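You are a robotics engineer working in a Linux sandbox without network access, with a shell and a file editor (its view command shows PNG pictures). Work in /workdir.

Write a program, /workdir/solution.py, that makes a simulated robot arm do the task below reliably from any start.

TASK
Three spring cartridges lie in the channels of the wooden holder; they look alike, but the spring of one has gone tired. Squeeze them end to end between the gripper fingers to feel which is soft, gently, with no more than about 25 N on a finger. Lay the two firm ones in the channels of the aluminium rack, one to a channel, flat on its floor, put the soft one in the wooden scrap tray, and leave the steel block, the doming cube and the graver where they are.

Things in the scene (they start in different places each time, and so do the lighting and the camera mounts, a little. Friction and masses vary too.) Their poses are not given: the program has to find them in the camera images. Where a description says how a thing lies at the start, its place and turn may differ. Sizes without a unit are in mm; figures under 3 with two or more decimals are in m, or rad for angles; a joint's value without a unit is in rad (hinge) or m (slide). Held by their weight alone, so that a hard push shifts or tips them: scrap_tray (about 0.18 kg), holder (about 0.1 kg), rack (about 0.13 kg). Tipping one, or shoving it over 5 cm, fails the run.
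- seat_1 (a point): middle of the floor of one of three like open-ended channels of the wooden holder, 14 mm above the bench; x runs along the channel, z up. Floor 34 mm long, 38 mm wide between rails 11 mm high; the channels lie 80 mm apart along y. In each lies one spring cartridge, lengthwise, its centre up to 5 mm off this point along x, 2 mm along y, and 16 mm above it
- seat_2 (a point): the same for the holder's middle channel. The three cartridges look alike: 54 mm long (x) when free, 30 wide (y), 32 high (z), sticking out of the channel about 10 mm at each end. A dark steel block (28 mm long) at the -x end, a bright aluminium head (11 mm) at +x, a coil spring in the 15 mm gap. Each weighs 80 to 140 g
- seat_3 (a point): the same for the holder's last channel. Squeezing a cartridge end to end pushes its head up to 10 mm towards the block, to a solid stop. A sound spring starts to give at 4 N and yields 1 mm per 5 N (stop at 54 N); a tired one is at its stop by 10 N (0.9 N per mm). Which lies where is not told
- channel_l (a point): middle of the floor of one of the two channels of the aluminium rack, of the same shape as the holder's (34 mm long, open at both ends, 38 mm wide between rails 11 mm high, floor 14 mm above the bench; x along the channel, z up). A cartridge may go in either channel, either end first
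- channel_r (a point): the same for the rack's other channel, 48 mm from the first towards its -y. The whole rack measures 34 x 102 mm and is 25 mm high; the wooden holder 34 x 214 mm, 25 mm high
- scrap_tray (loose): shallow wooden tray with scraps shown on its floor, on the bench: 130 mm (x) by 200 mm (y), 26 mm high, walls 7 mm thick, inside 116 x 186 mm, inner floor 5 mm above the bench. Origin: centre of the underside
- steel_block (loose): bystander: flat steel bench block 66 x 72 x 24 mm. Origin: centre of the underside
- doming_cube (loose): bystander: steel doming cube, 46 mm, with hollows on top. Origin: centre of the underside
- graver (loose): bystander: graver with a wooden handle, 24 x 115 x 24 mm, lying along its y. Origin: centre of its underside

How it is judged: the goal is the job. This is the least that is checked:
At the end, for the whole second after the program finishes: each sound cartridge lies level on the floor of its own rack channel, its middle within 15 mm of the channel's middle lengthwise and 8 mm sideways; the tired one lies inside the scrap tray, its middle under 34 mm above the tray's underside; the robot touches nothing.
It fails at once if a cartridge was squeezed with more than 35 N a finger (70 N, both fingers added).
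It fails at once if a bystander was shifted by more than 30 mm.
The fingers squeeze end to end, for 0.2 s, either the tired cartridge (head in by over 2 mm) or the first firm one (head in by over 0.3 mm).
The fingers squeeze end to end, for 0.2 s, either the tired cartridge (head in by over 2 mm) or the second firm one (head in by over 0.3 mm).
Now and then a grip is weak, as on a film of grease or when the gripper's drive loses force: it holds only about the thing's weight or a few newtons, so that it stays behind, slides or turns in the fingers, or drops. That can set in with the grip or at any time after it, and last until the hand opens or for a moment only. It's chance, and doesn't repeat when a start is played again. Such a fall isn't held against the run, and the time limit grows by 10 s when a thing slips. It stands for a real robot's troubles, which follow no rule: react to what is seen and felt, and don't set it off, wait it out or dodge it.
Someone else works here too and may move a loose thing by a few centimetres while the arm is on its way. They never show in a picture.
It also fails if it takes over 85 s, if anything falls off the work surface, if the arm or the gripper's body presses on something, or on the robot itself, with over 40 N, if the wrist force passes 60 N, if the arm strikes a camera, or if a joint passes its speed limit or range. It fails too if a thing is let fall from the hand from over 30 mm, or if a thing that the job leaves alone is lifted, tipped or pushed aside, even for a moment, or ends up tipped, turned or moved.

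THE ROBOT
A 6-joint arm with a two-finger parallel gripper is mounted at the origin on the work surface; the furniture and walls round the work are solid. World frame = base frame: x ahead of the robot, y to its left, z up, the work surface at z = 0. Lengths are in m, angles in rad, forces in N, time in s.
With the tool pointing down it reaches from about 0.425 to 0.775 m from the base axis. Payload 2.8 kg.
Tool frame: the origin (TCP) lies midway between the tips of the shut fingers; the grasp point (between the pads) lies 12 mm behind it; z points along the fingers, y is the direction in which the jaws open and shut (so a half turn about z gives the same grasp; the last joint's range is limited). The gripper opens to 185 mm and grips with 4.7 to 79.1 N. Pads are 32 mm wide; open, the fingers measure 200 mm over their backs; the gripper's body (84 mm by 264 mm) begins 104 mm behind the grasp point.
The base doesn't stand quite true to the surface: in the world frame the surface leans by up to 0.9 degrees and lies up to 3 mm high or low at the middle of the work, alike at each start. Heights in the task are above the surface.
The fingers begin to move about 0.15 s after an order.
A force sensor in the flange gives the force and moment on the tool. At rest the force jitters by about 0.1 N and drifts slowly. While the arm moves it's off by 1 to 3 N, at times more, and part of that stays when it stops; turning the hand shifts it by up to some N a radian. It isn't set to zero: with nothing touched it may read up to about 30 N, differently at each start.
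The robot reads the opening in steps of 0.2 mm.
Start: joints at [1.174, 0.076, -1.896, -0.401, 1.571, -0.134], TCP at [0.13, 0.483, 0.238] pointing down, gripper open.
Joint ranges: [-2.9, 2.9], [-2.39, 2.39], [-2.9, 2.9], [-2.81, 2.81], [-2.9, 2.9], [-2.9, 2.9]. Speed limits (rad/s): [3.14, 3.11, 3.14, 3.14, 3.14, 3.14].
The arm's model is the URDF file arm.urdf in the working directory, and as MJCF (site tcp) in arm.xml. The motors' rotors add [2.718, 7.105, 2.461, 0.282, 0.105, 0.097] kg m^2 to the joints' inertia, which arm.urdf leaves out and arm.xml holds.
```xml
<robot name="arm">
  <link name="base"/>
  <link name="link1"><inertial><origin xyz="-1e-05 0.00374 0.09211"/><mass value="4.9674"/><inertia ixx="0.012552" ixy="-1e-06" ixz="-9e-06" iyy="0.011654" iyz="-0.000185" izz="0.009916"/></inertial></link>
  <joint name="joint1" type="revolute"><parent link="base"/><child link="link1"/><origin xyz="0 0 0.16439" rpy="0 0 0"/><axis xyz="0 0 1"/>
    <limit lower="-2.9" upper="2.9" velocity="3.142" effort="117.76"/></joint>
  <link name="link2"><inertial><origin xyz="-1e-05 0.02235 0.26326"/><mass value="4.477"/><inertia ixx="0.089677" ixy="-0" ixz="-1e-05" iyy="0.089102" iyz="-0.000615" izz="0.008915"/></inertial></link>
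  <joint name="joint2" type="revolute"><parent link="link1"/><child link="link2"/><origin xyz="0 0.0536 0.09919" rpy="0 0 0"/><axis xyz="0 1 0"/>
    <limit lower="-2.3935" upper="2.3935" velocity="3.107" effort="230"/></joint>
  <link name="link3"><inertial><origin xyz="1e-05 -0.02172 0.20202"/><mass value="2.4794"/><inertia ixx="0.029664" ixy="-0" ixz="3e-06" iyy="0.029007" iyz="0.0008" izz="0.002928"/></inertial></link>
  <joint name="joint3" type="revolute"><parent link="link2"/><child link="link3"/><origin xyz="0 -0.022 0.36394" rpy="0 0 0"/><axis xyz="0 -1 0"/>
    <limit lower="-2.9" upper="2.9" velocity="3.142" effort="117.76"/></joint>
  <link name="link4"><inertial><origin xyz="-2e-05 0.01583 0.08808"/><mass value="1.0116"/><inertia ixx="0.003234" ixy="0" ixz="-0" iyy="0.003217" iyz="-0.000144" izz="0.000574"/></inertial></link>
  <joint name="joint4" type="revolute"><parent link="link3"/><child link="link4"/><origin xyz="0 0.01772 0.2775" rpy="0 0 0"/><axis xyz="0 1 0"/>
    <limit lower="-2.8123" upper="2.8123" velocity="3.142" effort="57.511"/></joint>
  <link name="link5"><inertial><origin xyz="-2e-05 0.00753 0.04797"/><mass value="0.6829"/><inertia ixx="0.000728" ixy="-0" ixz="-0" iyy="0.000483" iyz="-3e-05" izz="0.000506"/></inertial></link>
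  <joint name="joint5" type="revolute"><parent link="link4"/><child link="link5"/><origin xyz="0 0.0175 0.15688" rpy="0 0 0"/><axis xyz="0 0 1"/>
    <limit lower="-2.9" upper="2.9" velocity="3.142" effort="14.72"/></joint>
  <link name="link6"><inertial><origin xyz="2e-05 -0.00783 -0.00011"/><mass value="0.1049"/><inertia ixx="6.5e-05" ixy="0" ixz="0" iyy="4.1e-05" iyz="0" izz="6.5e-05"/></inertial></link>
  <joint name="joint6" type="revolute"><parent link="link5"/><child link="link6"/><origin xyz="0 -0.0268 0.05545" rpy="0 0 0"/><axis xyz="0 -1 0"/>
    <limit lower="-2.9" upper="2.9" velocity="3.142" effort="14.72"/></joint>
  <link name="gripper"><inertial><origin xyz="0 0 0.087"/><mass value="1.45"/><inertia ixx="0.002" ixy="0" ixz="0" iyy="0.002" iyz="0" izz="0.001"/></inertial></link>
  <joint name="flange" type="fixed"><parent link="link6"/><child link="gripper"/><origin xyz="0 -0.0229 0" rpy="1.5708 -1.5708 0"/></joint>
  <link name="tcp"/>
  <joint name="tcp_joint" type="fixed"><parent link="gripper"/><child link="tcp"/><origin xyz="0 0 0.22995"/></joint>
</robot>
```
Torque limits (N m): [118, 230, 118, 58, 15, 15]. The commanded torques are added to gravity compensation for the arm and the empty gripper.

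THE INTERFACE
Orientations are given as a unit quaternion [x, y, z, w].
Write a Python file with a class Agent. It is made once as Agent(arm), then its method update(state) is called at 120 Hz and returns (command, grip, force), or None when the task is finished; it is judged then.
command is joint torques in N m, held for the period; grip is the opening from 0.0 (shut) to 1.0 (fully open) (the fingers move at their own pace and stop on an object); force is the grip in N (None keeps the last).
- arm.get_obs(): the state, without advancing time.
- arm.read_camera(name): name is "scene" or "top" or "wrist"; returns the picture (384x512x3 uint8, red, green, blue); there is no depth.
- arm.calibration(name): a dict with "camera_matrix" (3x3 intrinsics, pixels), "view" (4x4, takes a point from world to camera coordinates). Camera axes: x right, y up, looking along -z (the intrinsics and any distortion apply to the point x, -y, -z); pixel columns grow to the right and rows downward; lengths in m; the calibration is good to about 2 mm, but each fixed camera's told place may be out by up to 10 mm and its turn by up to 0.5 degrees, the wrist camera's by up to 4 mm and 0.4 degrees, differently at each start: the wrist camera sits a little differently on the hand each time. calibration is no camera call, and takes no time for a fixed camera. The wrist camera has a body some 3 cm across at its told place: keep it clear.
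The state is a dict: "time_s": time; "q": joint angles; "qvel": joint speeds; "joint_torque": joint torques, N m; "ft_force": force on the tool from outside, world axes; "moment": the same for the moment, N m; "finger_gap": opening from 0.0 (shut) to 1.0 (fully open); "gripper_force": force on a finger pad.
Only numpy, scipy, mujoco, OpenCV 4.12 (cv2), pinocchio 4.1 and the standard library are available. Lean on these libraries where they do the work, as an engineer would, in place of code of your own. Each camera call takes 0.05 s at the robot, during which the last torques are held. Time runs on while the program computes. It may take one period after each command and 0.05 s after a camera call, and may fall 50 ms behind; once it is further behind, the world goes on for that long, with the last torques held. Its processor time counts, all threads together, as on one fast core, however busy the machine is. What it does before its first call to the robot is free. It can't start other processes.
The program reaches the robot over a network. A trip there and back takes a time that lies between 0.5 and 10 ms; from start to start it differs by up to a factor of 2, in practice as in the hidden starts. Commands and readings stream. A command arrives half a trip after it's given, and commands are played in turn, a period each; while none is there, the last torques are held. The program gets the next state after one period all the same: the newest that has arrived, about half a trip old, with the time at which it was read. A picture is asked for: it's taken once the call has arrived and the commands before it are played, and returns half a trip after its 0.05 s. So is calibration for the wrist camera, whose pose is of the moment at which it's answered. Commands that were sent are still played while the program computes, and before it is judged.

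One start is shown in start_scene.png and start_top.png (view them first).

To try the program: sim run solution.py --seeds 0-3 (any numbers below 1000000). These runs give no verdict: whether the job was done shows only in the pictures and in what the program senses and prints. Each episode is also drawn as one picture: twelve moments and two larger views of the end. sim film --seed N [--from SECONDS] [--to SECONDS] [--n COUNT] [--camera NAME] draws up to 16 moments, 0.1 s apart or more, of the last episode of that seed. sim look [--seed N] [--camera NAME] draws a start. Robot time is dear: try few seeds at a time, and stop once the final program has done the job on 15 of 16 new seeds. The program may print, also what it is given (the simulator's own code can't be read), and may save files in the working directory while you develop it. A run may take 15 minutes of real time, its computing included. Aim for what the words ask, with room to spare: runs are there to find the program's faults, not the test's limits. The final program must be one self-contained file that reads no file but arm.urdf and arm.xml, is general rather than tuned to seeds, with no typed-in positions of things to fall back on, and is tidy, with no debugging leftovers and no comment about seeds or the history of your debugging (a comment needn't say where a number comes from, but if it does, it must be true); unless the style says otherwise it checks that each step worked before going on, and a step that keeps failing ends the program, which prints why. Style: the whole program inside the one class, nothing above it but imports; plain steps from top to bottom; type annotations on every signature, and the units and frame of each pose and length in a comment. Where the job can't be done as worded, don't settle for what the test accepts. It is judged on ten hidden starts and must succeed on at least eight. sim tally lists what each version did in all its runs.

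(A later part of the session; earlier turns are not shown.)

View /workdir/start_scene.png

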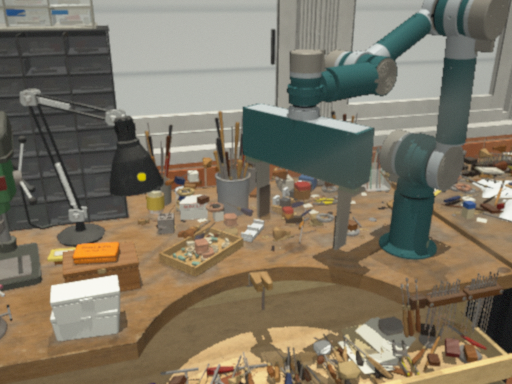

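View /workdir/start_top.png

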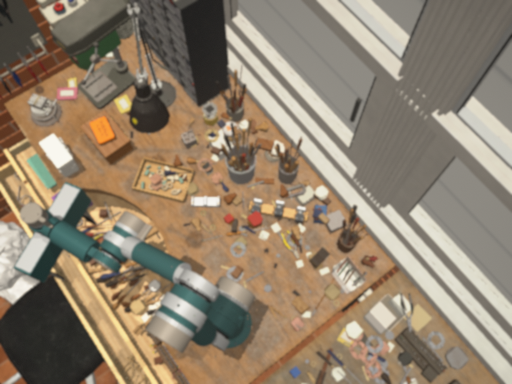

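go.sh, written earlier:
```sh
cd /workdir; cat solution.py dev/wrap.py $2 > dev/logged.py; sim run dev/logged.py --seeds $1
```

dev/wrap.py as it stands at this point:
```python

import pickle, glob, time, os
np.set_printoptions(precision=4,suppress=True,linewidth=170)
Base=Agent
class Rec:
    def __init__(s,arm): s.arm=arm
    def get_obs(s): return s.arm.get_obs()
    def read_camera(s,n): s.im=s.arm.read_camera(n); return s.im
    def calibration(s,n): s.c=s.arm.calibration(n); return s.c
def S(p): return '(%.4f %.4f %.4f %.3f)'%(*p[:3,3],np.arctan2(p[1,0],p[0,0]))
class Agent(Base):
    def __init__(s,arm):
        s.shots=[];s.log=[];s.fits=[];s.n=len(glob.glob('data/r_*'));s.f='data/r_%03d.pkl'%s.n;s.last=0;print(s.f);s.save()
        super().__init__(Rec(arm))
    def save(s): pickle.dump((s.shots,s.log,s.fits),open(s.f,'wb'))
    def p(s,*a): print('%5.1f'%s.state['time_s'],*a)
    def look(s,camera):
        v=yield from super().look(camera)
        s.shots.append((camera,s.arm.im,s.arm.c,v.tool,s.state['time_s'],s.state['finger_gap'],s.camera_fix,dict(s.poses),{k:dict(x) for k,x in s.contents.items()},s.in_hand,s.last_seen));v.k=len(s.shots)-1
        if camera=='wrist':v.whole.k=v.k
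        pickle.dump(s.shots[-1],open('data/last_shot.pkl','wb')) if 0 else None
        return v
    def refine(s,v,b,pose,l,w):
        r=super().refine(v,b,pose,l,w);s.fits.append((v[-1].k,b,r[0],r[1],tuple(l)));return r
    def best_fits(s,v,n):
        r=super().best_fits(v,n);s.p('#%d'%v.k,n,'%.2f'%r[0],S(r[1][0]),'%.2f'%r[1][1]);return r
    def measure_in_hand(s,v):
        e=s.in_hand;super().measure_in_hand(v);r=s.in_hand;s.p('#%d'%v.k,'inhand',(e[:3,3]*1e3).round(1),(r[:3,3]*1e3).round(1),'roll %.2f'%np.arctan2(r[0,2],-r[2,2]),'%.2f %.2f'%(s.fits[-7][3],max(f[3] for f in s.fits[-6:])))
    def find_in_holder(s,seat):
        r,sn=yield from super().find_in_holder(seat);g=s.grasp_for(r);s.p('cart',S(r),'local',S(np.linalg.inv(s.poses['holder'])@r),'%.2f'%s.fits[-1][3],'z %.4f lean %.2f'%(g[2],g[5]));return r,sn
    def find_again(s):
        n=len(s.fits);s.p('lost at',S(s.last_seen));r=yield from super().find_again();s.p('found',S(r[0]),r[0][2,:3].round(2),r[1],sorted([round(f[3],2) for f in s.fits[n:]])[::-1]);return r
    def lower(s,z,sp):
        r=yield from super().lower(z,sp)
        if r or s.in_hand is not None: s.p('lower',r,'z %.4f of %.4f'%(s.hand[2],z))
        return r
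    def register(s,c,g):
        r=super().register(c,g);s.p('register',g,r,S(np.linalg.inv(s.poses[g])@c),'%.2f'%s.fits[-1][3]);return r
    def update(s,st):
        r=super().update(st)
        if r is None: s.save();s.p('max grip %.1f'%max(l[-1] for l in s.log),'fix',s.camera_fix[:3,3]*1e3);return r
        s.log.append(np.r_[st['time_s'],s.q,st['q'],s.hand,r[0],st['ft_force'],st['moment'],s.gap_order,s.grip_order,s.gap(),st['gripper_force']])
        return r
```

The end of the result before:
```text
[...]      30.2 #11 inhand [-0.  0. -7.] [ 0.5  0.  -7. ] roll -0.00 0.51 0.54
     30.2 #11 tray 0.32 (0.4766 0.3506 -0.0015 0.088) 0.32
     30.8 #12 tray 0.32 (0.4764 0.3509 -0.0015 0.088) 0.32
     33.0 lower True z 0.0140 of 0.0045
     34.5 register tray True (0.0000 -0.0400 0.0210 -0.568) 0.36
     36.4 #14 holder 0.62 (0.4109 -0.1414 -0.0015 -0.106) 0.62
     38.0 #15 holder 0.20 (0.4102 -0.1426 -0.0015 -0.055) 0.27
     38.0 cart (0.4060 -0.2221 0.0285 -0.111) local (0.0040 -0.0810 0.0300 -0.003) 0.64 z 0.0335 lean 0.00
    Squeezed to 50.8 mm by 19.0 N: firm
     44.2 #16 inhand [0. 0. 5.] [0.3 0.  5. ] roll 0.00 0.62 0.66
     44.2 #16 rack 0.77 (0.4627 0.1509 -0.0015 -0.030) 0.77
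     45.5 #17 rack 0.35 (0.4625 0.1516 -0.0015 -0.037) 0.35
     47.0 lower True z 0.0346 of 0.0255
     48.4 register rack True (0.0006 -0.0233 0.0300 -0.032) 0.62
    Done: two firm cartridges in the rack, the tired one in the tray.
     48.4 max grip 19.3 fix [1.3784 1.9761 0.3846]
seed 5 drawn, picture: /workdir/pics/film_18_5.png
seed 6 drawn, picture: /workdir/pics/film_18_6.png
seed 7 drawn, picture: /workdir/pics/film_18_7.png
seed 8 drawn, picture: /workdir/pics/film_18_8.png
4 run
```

```bash
cd /workdir; sed -i "s/s.n=len(glob.glob('data\/r_\*'))/s.n=100+int.from_bytes(os.urandom(2))%9000/" dev/wrap.py
cat > dev/probe.py <<'E'

Logged=Agent
class Agent(Logged):
    def feel(s,p,d,L,yaw=-np.pi/2):
        h=np.array([*p,yaw,0,0]);yield from s.travel(s.at_height(h,.125));t=yield from s.lower(p[2],.04)
        if t:print('hit going down',p,s.hand[:3]);return
        yield from s.wait(.2);f=s.state['ft_force'].copy();d=np.array([*d,0,0,0,0.])
        for k in range(int(L/.02*120)):
            s.follow(s.hand+d*.02/120);yield
            if np.linalg.norm(s.state['ft_force']-f)>5:print('touch',s.hand[:3],s.state['ft_force']-f);s.halt();break
        else:print('free',s.hand[:3]);s.halt()
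        yield from s.move([s.hand-d*.006])
    def job(s):
        s.gap_order=0;yield from s.wait(.5)
        yield from s.feel((.472,.03,.04),(1,0),.045)
        yield from s.feel((.472,.03,.095),(1,0),.045)
        yield from s.feel((.485,.085,.04),(1,0),.05)
        yield from s.feel((.545,.115,.06),(0,-1),.04)
        yield from s.feel((.485,-.03,.04),(1,0),.05)
        yield from s.feel((.50,-.14,.04),(1,0),.04)
        yield from s.feel((.39,-.045,.06),(-1,0),.03)
E
bash dev/go.sh 8 dev/probe.py; bash dev/go.sh 9-12 dev/drop.py | grep -v '#[0-9]* \(holder\|rack\|tray\)'
```

```text
seed 8: ran (40.64 s)
  peaks (forces smoothed over 0.04 s; joint_speed as a share of its limit): {'wrist_N': 11.3, 'joint_speed': 0.36}
  printed:
    data/r_5813.pkl
    touch [0.5018 0.03   0.04  ] [-10.0707   0.3429   5.9532]
    touch [0.5043 0.03   0.095 ] [-7.9999 -0.2179  5.2248]
    touch [0.5187 0.085  0.04  ] [-4.5923  0.615   2.152 ]
    touch [0.545  0.1145 0.06  ] [-0.3209  5.0623  1.6689]
    free [ 0.535 -0.03   0.04 ]
    touch [ 0.5148 -0.14    0.04  ] [-5.7537  0.1845  2.586 ]
    free [ 0.36  -0.045  0.06 ]
     39.3 max grip 9.5 fix [0. 0. 0.]
seed 8 drawn, picture: /workdir/pics/film_19_8.png
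1 run
seed 9: ran (49.58 s, 3.47 s of it while the program computed)
  peaks (forces smoothed over 0.04 s; joint_speed as a share of its limit): {'wrist_N': 6.79, 'joint_speed': 0.43}; upsets: ['rack was moved 22 mm at 6.1 s']
  printed:
    data/r_7497.pkl
    DROP 0 2.6820758599848404
      9.6 cart (0.4464 -0.0363 0.0285 -0.164) local (-0.0048 0.0803 0.0300 0.011) 0.63 z 0.0215 lean 0.00
    Squeezed to 43.6 mm by 18.9 N: tired
     16.6 #6 inhand [-0.  0. -7.] [-2.3  0.  -7. ] roll 0.00 0.04 0.12
    Trying again: the cartridge slipped out of the fingers
     17.9 lost at (0.5133 0.2978 0.0770 -0.479)
     20.3 found (0.5006 0.3024 0.0225 -0.245) [0. 0. 1.] True [0.43, 0.43, 0.42, 0.41, 0.39, 0.38, 0.36, 0.33, 0.32, 0.32, 0.32, 0.31, 0.31, 0.28, 0.28, 0.27, 0.26]
     20.3 register tray True (-0.0110 -0.0324 0.0240 -0.336) 0.41
     23.9 cart (0.4352 -0.1158 0.0285 -0.161) local (-0.0020 0.0001 0.0300 0.014) 0.30 z 0.0215 lean 0.00
    Squeezed to 51.0 mm by 18.9 N: firm
     30.3 #11 inhand [ 0.  0. -7.] [ 0.3 -0.  -7. ] roll 0.00 0.54 0.57
     33.2 lower True z 0.0221 of 0.0135
     34.5 register rack True (0.0003 0.0241 0.0300 -0.003) 0.55
     37.8 cart (0.4208 -0.1946 0.0285 -0.155) local (-0.0024 -0.0800 0.0300 0.020) 0.61 z 0.0335 lean 0.00
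    Squeezed to 50.7 mm by 19.0 N: firm
     43.9 #16 inhand [0. 0. 5.] [0.1 0.  5. ] roll 0.00 0.57 0.60
     46.8 lower True z 0.0345 of 0.0255
     48.2 register rack True (0.0003 -0.0236 0.0300 -0.006) 0.57
    Done: two firm cartridges in the rack, the tired one in the tray.
     48.2 max grip 19.4 fix [ 0.2223 -0.9082  0.5389]
seed 10: ran (48.92 s, 3.11 s of it while the program computed)
  peaks (forces smoothed over 0.04 s; joint_speed as a share of its limit): {'wrist_N': 7.19, 'joint_speed': 0.48}
  printed:
    data/r_3296.pkl
    DROP 0 2.663896617911922
      9.5 cart (0.4558 -0.0367 0.0285 -0.061) local (0.0006 0.0803 0.0300 0.020) 0.72 z 0.0215 lean 0.00
    Squeezed to 43.6 mm by 18.9 N: tired
     16.4 #6 inhand [ 0.  0. -7.] [ 5.  0. -7.] roll 0.00 0.05 0.20
    Trying again: the cartridge slipped out of the fingers
     17.7 lost at (0.4739 0.2804 0.0770 -0.479)
     20.1 found (0.4662 0.3035 0.0201 -0.639) [0. 0. 1.] True [0.69, 0.69, 0.66, 0.66, 0.66, 0.61, 0.57, 0.39, 0.38, 0.36, 0.35, 0.34, 0.33, 0.3, 0.3, 0.29, 0.27]
     20.1 register tray True (0.0120 0.0226 0.0216 2.609) 0.61
     23.4 cart (0.4449 -0.1160 0.0285 -0.060) local (-0.0040 0.0005 0.0300 0.020) 0.41 z 0.0215 lean 0.00
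    Squeezed to 51.0 mm by 18.9 N: firm
     29.8 #11 inhand [ 0.  0. -7.] [ 0.4 -0.  -7. ] roll -0.00 0.59 0.60
     32.6 lower True z 0.0221 of 0.0135
     34.0 register rack True (0.0004 0.0241 0.0300 0.001) 0.63
     37.2 cart (0.4390 -0.1957 0.0285 -0.079) local (-0.0035 -0.0795 0.0300 0.001) 0.59 z 0.0335 lean 0.00
    Squeezed to 51.0 mm by 19.0 N: firm
     43.3 #16 inhand [0. 0. 5.] [ 0.1 -0.   5. ] roll -0.00 0.62 0.64
     46.2 lower True z 0.0343 of 0.0255
     47.5 register rack True (0.0005 -0.0235 0.0300 0.027) 0.50
    Done: two firm cartridges in the rack, the tired one in the tray.
     47.5 max grip 19.3 fix [ 2.7441  3.7283 -2.4128]
seed 11: ran (47.93 s, 3.19 s of it while the program computed)
  peaks (forces smoothed over 0.04 s; joint_speed as a share of its limit): {'wrist_N': 7.45, 'joint_speed': 0.43}
  printed:
    data/r_8053.pkl
    DROP 0 1.3761014937720755
      9.7 cart (0.4205 -0.0725 0.0285 -0.022) local (0.0012 0.0794 0.0300 -0.002) 0.70 z 0.0215 lean 0.00
    Squeezed to 51.0 mm by 18.9 N: firm
    Trying again: the cartridge slipped out of the fingers
     16.5 lost at (0.3827 0.1492 0.0770 -0.067)
     18.7 found (0.4075 0.1067 0.0287 -0.096) [0. 0. 1.] True [0.7, 0.69, 0.69, 0.68, 0.68, 0.58, 0.49, 0.44, 0.35, 0.33, 0.32, 0.26, 0.26, 0.25, 0.25, 0.24, 0.13]
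     18.7 register rack True (-0.0012 0.0241 0.0302 -3.130) 0.69
     21.9 cart (0.4189 -0.1514 0.0285 -0.006) local (0.0013 0.0004 0.0300 0.014) 0.66 z 0.0215 lean 0.00
    Squeezed to 51.0 mm by 18.9 N: firm
     28.3 #10 inhand [ 0.  0. -7.] [ 0.3  0.  -7. ] roll 0.00 0.52 0.54
     31.2 lower True z 0.0218 of 0.0135
     32.3 register rack True (-0.0003 -0.0244 0.0300 3.124) 0.60
     35.6 cart (0.4205 -0.2328 0.0285 -0.022) local (0.0044 -0.0810 0.0300 -0.002) 0.47 z 0.0335 lean 0.00
    Squeezed to 43.5 mm by 19.0 N: tired
     42.5 #15 inhand [0. 0. 5.] [ 0.3 -0.   5. ] roll 0.00 0.49 0.54
     45.2 lower True z 0.0256 of 0.0165
     46.5 register tray True (0.0000 0.0385 0.0210 2.811) 0.58
    Done: two firm cartridges in the rack, the tired one in the tray.
     46.5 max grip 19.2 fix [ 3.705  -0.8556 -2.0285]
seed 12: ran (65.53 s, 4.33 s of it while the program computed)
  peaks (forces smoothed over 0.04 s; joint_speed as a share of its limit): {'wrist_N': 7.27, 'joint_speed': 0.5}
  printed:
    data/r_2409.pkl
    DROP 1 4.1036076610334895
      9.5 cart (0.4351 -0.0539 0.0285 -0.013) local (-0.0044 0.0773 0.0300 -0.002) 0.69 z 0.0215 lean 0.00
    Squeezed to 51.0 mm by 18.9 N: firm
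     15.7 #6 inhand [ 0.  0. -7.] [ 0.2 -0.  -7. ] roll 0.00 0.52 0.52
     18.5 lower True z 0.0218 of 0.0135
     19.8 register rack True (-0.0006 -0.0245 0.0300 3.127) 0.64
     22.7 cart (0.4376 -0.1312 0.0285 0.004) local (-0.0009 0.0001 0.0300 0.016) 0.45 z 0.0215 lean 0.00
    Squeezed to 51.0 mm by 18.9 N: firm
     29.1 #11 inhand [ 0.  0. -7.] [ 0.3  0.  -7. ] roll 0.00 0.51 0.51
    Trying again: the cartridge slipped out of the fingers
     32.1 lost at (0.4348 0.1002 0.0465 -0.117)
     34.4 found (0.4165 0.1018 0.0183 -0.179) [0. 0. 1.] True [0.71, 0.71, 0.71, 0.47, 0.47, 0.46, 0.46, 0.44, 0.44, 0.44, 0.4, 0.3, 0.29, 0.27, 0.22, 0.19, 0.17]
     34.4 register rack False (0.0184 0.0246 0.0198 3.080) 0.40
     36.7 lower True z 0.0228 of 0.0113
    Trying again: the cartridge is askew between the pads
     39.2 lost at (0.4166 0.1018 0.0203 -0.179)
     41.6 found (0.4159 0.1018 0.0193 -0.209) [ 0.07 -0.05  1.  ] True [0.71, 0.71, 0.71, 0.6, 0.5, 0.47, 0.46, 0.46, 0.46, 0.44, 0.43, 0.43, 0.4, 0.32, 0.29, 0.25, 0.11]
     41.6 register rack False (0.0190 0.0246 0.0208 3.050) 0.44
     44.1 lower True z 0.0201 of 0.0124
    Trying again: the cartridge is askew between the pads
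     46.8 lost at (0.4166 0.1017 0.0214 -0.209)
     49.1 found (0.4157 0.1025 0.0207 -0.214) [ 0.08 -0.03  1.  ] True [0.71, 0.71, 0.71, 0.49, 0.48, 0.48, 0.46, 0.46, 0.45, 0.44, 0.44, 0.41, 0.38, 0.32, 0.3, 0.24, 0.11]
     49.1 register rack False (0.0193 0.0240 0.0222 3.045) 0.45
     51.6 lower True z 0.0197 of 0.0137
    Trying again: the cartridge is askew between the pads
     54.3 lost at (0.4162 0.1024 0.0227 -0.214)
     56.6 found (0.4153 0.1036 0.0182 -0.221) [0. 0. 1.] True [0.71, 0.71, 0.71, 0.62, 0.49, 0.48, 0.46, 0.46, 0.46, 0.46, 0.46, 0.34, 0.32, 0.32, 0.29, 0.23, 0.09]
     56.6 register rack False (0.0198 0.0229 0.0197 3.038) 0.46
     58.8 lower True z 0.0227 of 0.0112
    Trying again: the cartridge is askew between the pads
     61.4 lost at (0.4155 0.1036 0.0202 -0.221)
     63.7 found (0.4151 0.1038 0.0190 -0.234) [0. 0. 1.] True [0.71, 0.71, 0.66, 0.49, 0.49, 0.48, 0.46, 0.46, 0.46, 0.45, 0.45, 0.42, 0.34, 0.33, 0.33, 0.28, 0.11]
     63.7 register rack False (0.0201 0.0228 0.0205 3.025) 0.46
    Stopped: a cartridge was not in its place after 5 tries
     63.7 max grip 19.2 fix [-0.8696  1.4303  2.1349]
seed 9 drawn, picture: /workdir/pics/film_23_9.png
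seed 10 drawn, picture: /workdir/pics/film_23_10.png
seed 11 drawn, picture: /workdir/pics/film_23_11.png
seed 12 drawn, picture: /workdir/pics/film_23_12.png
4 run
```

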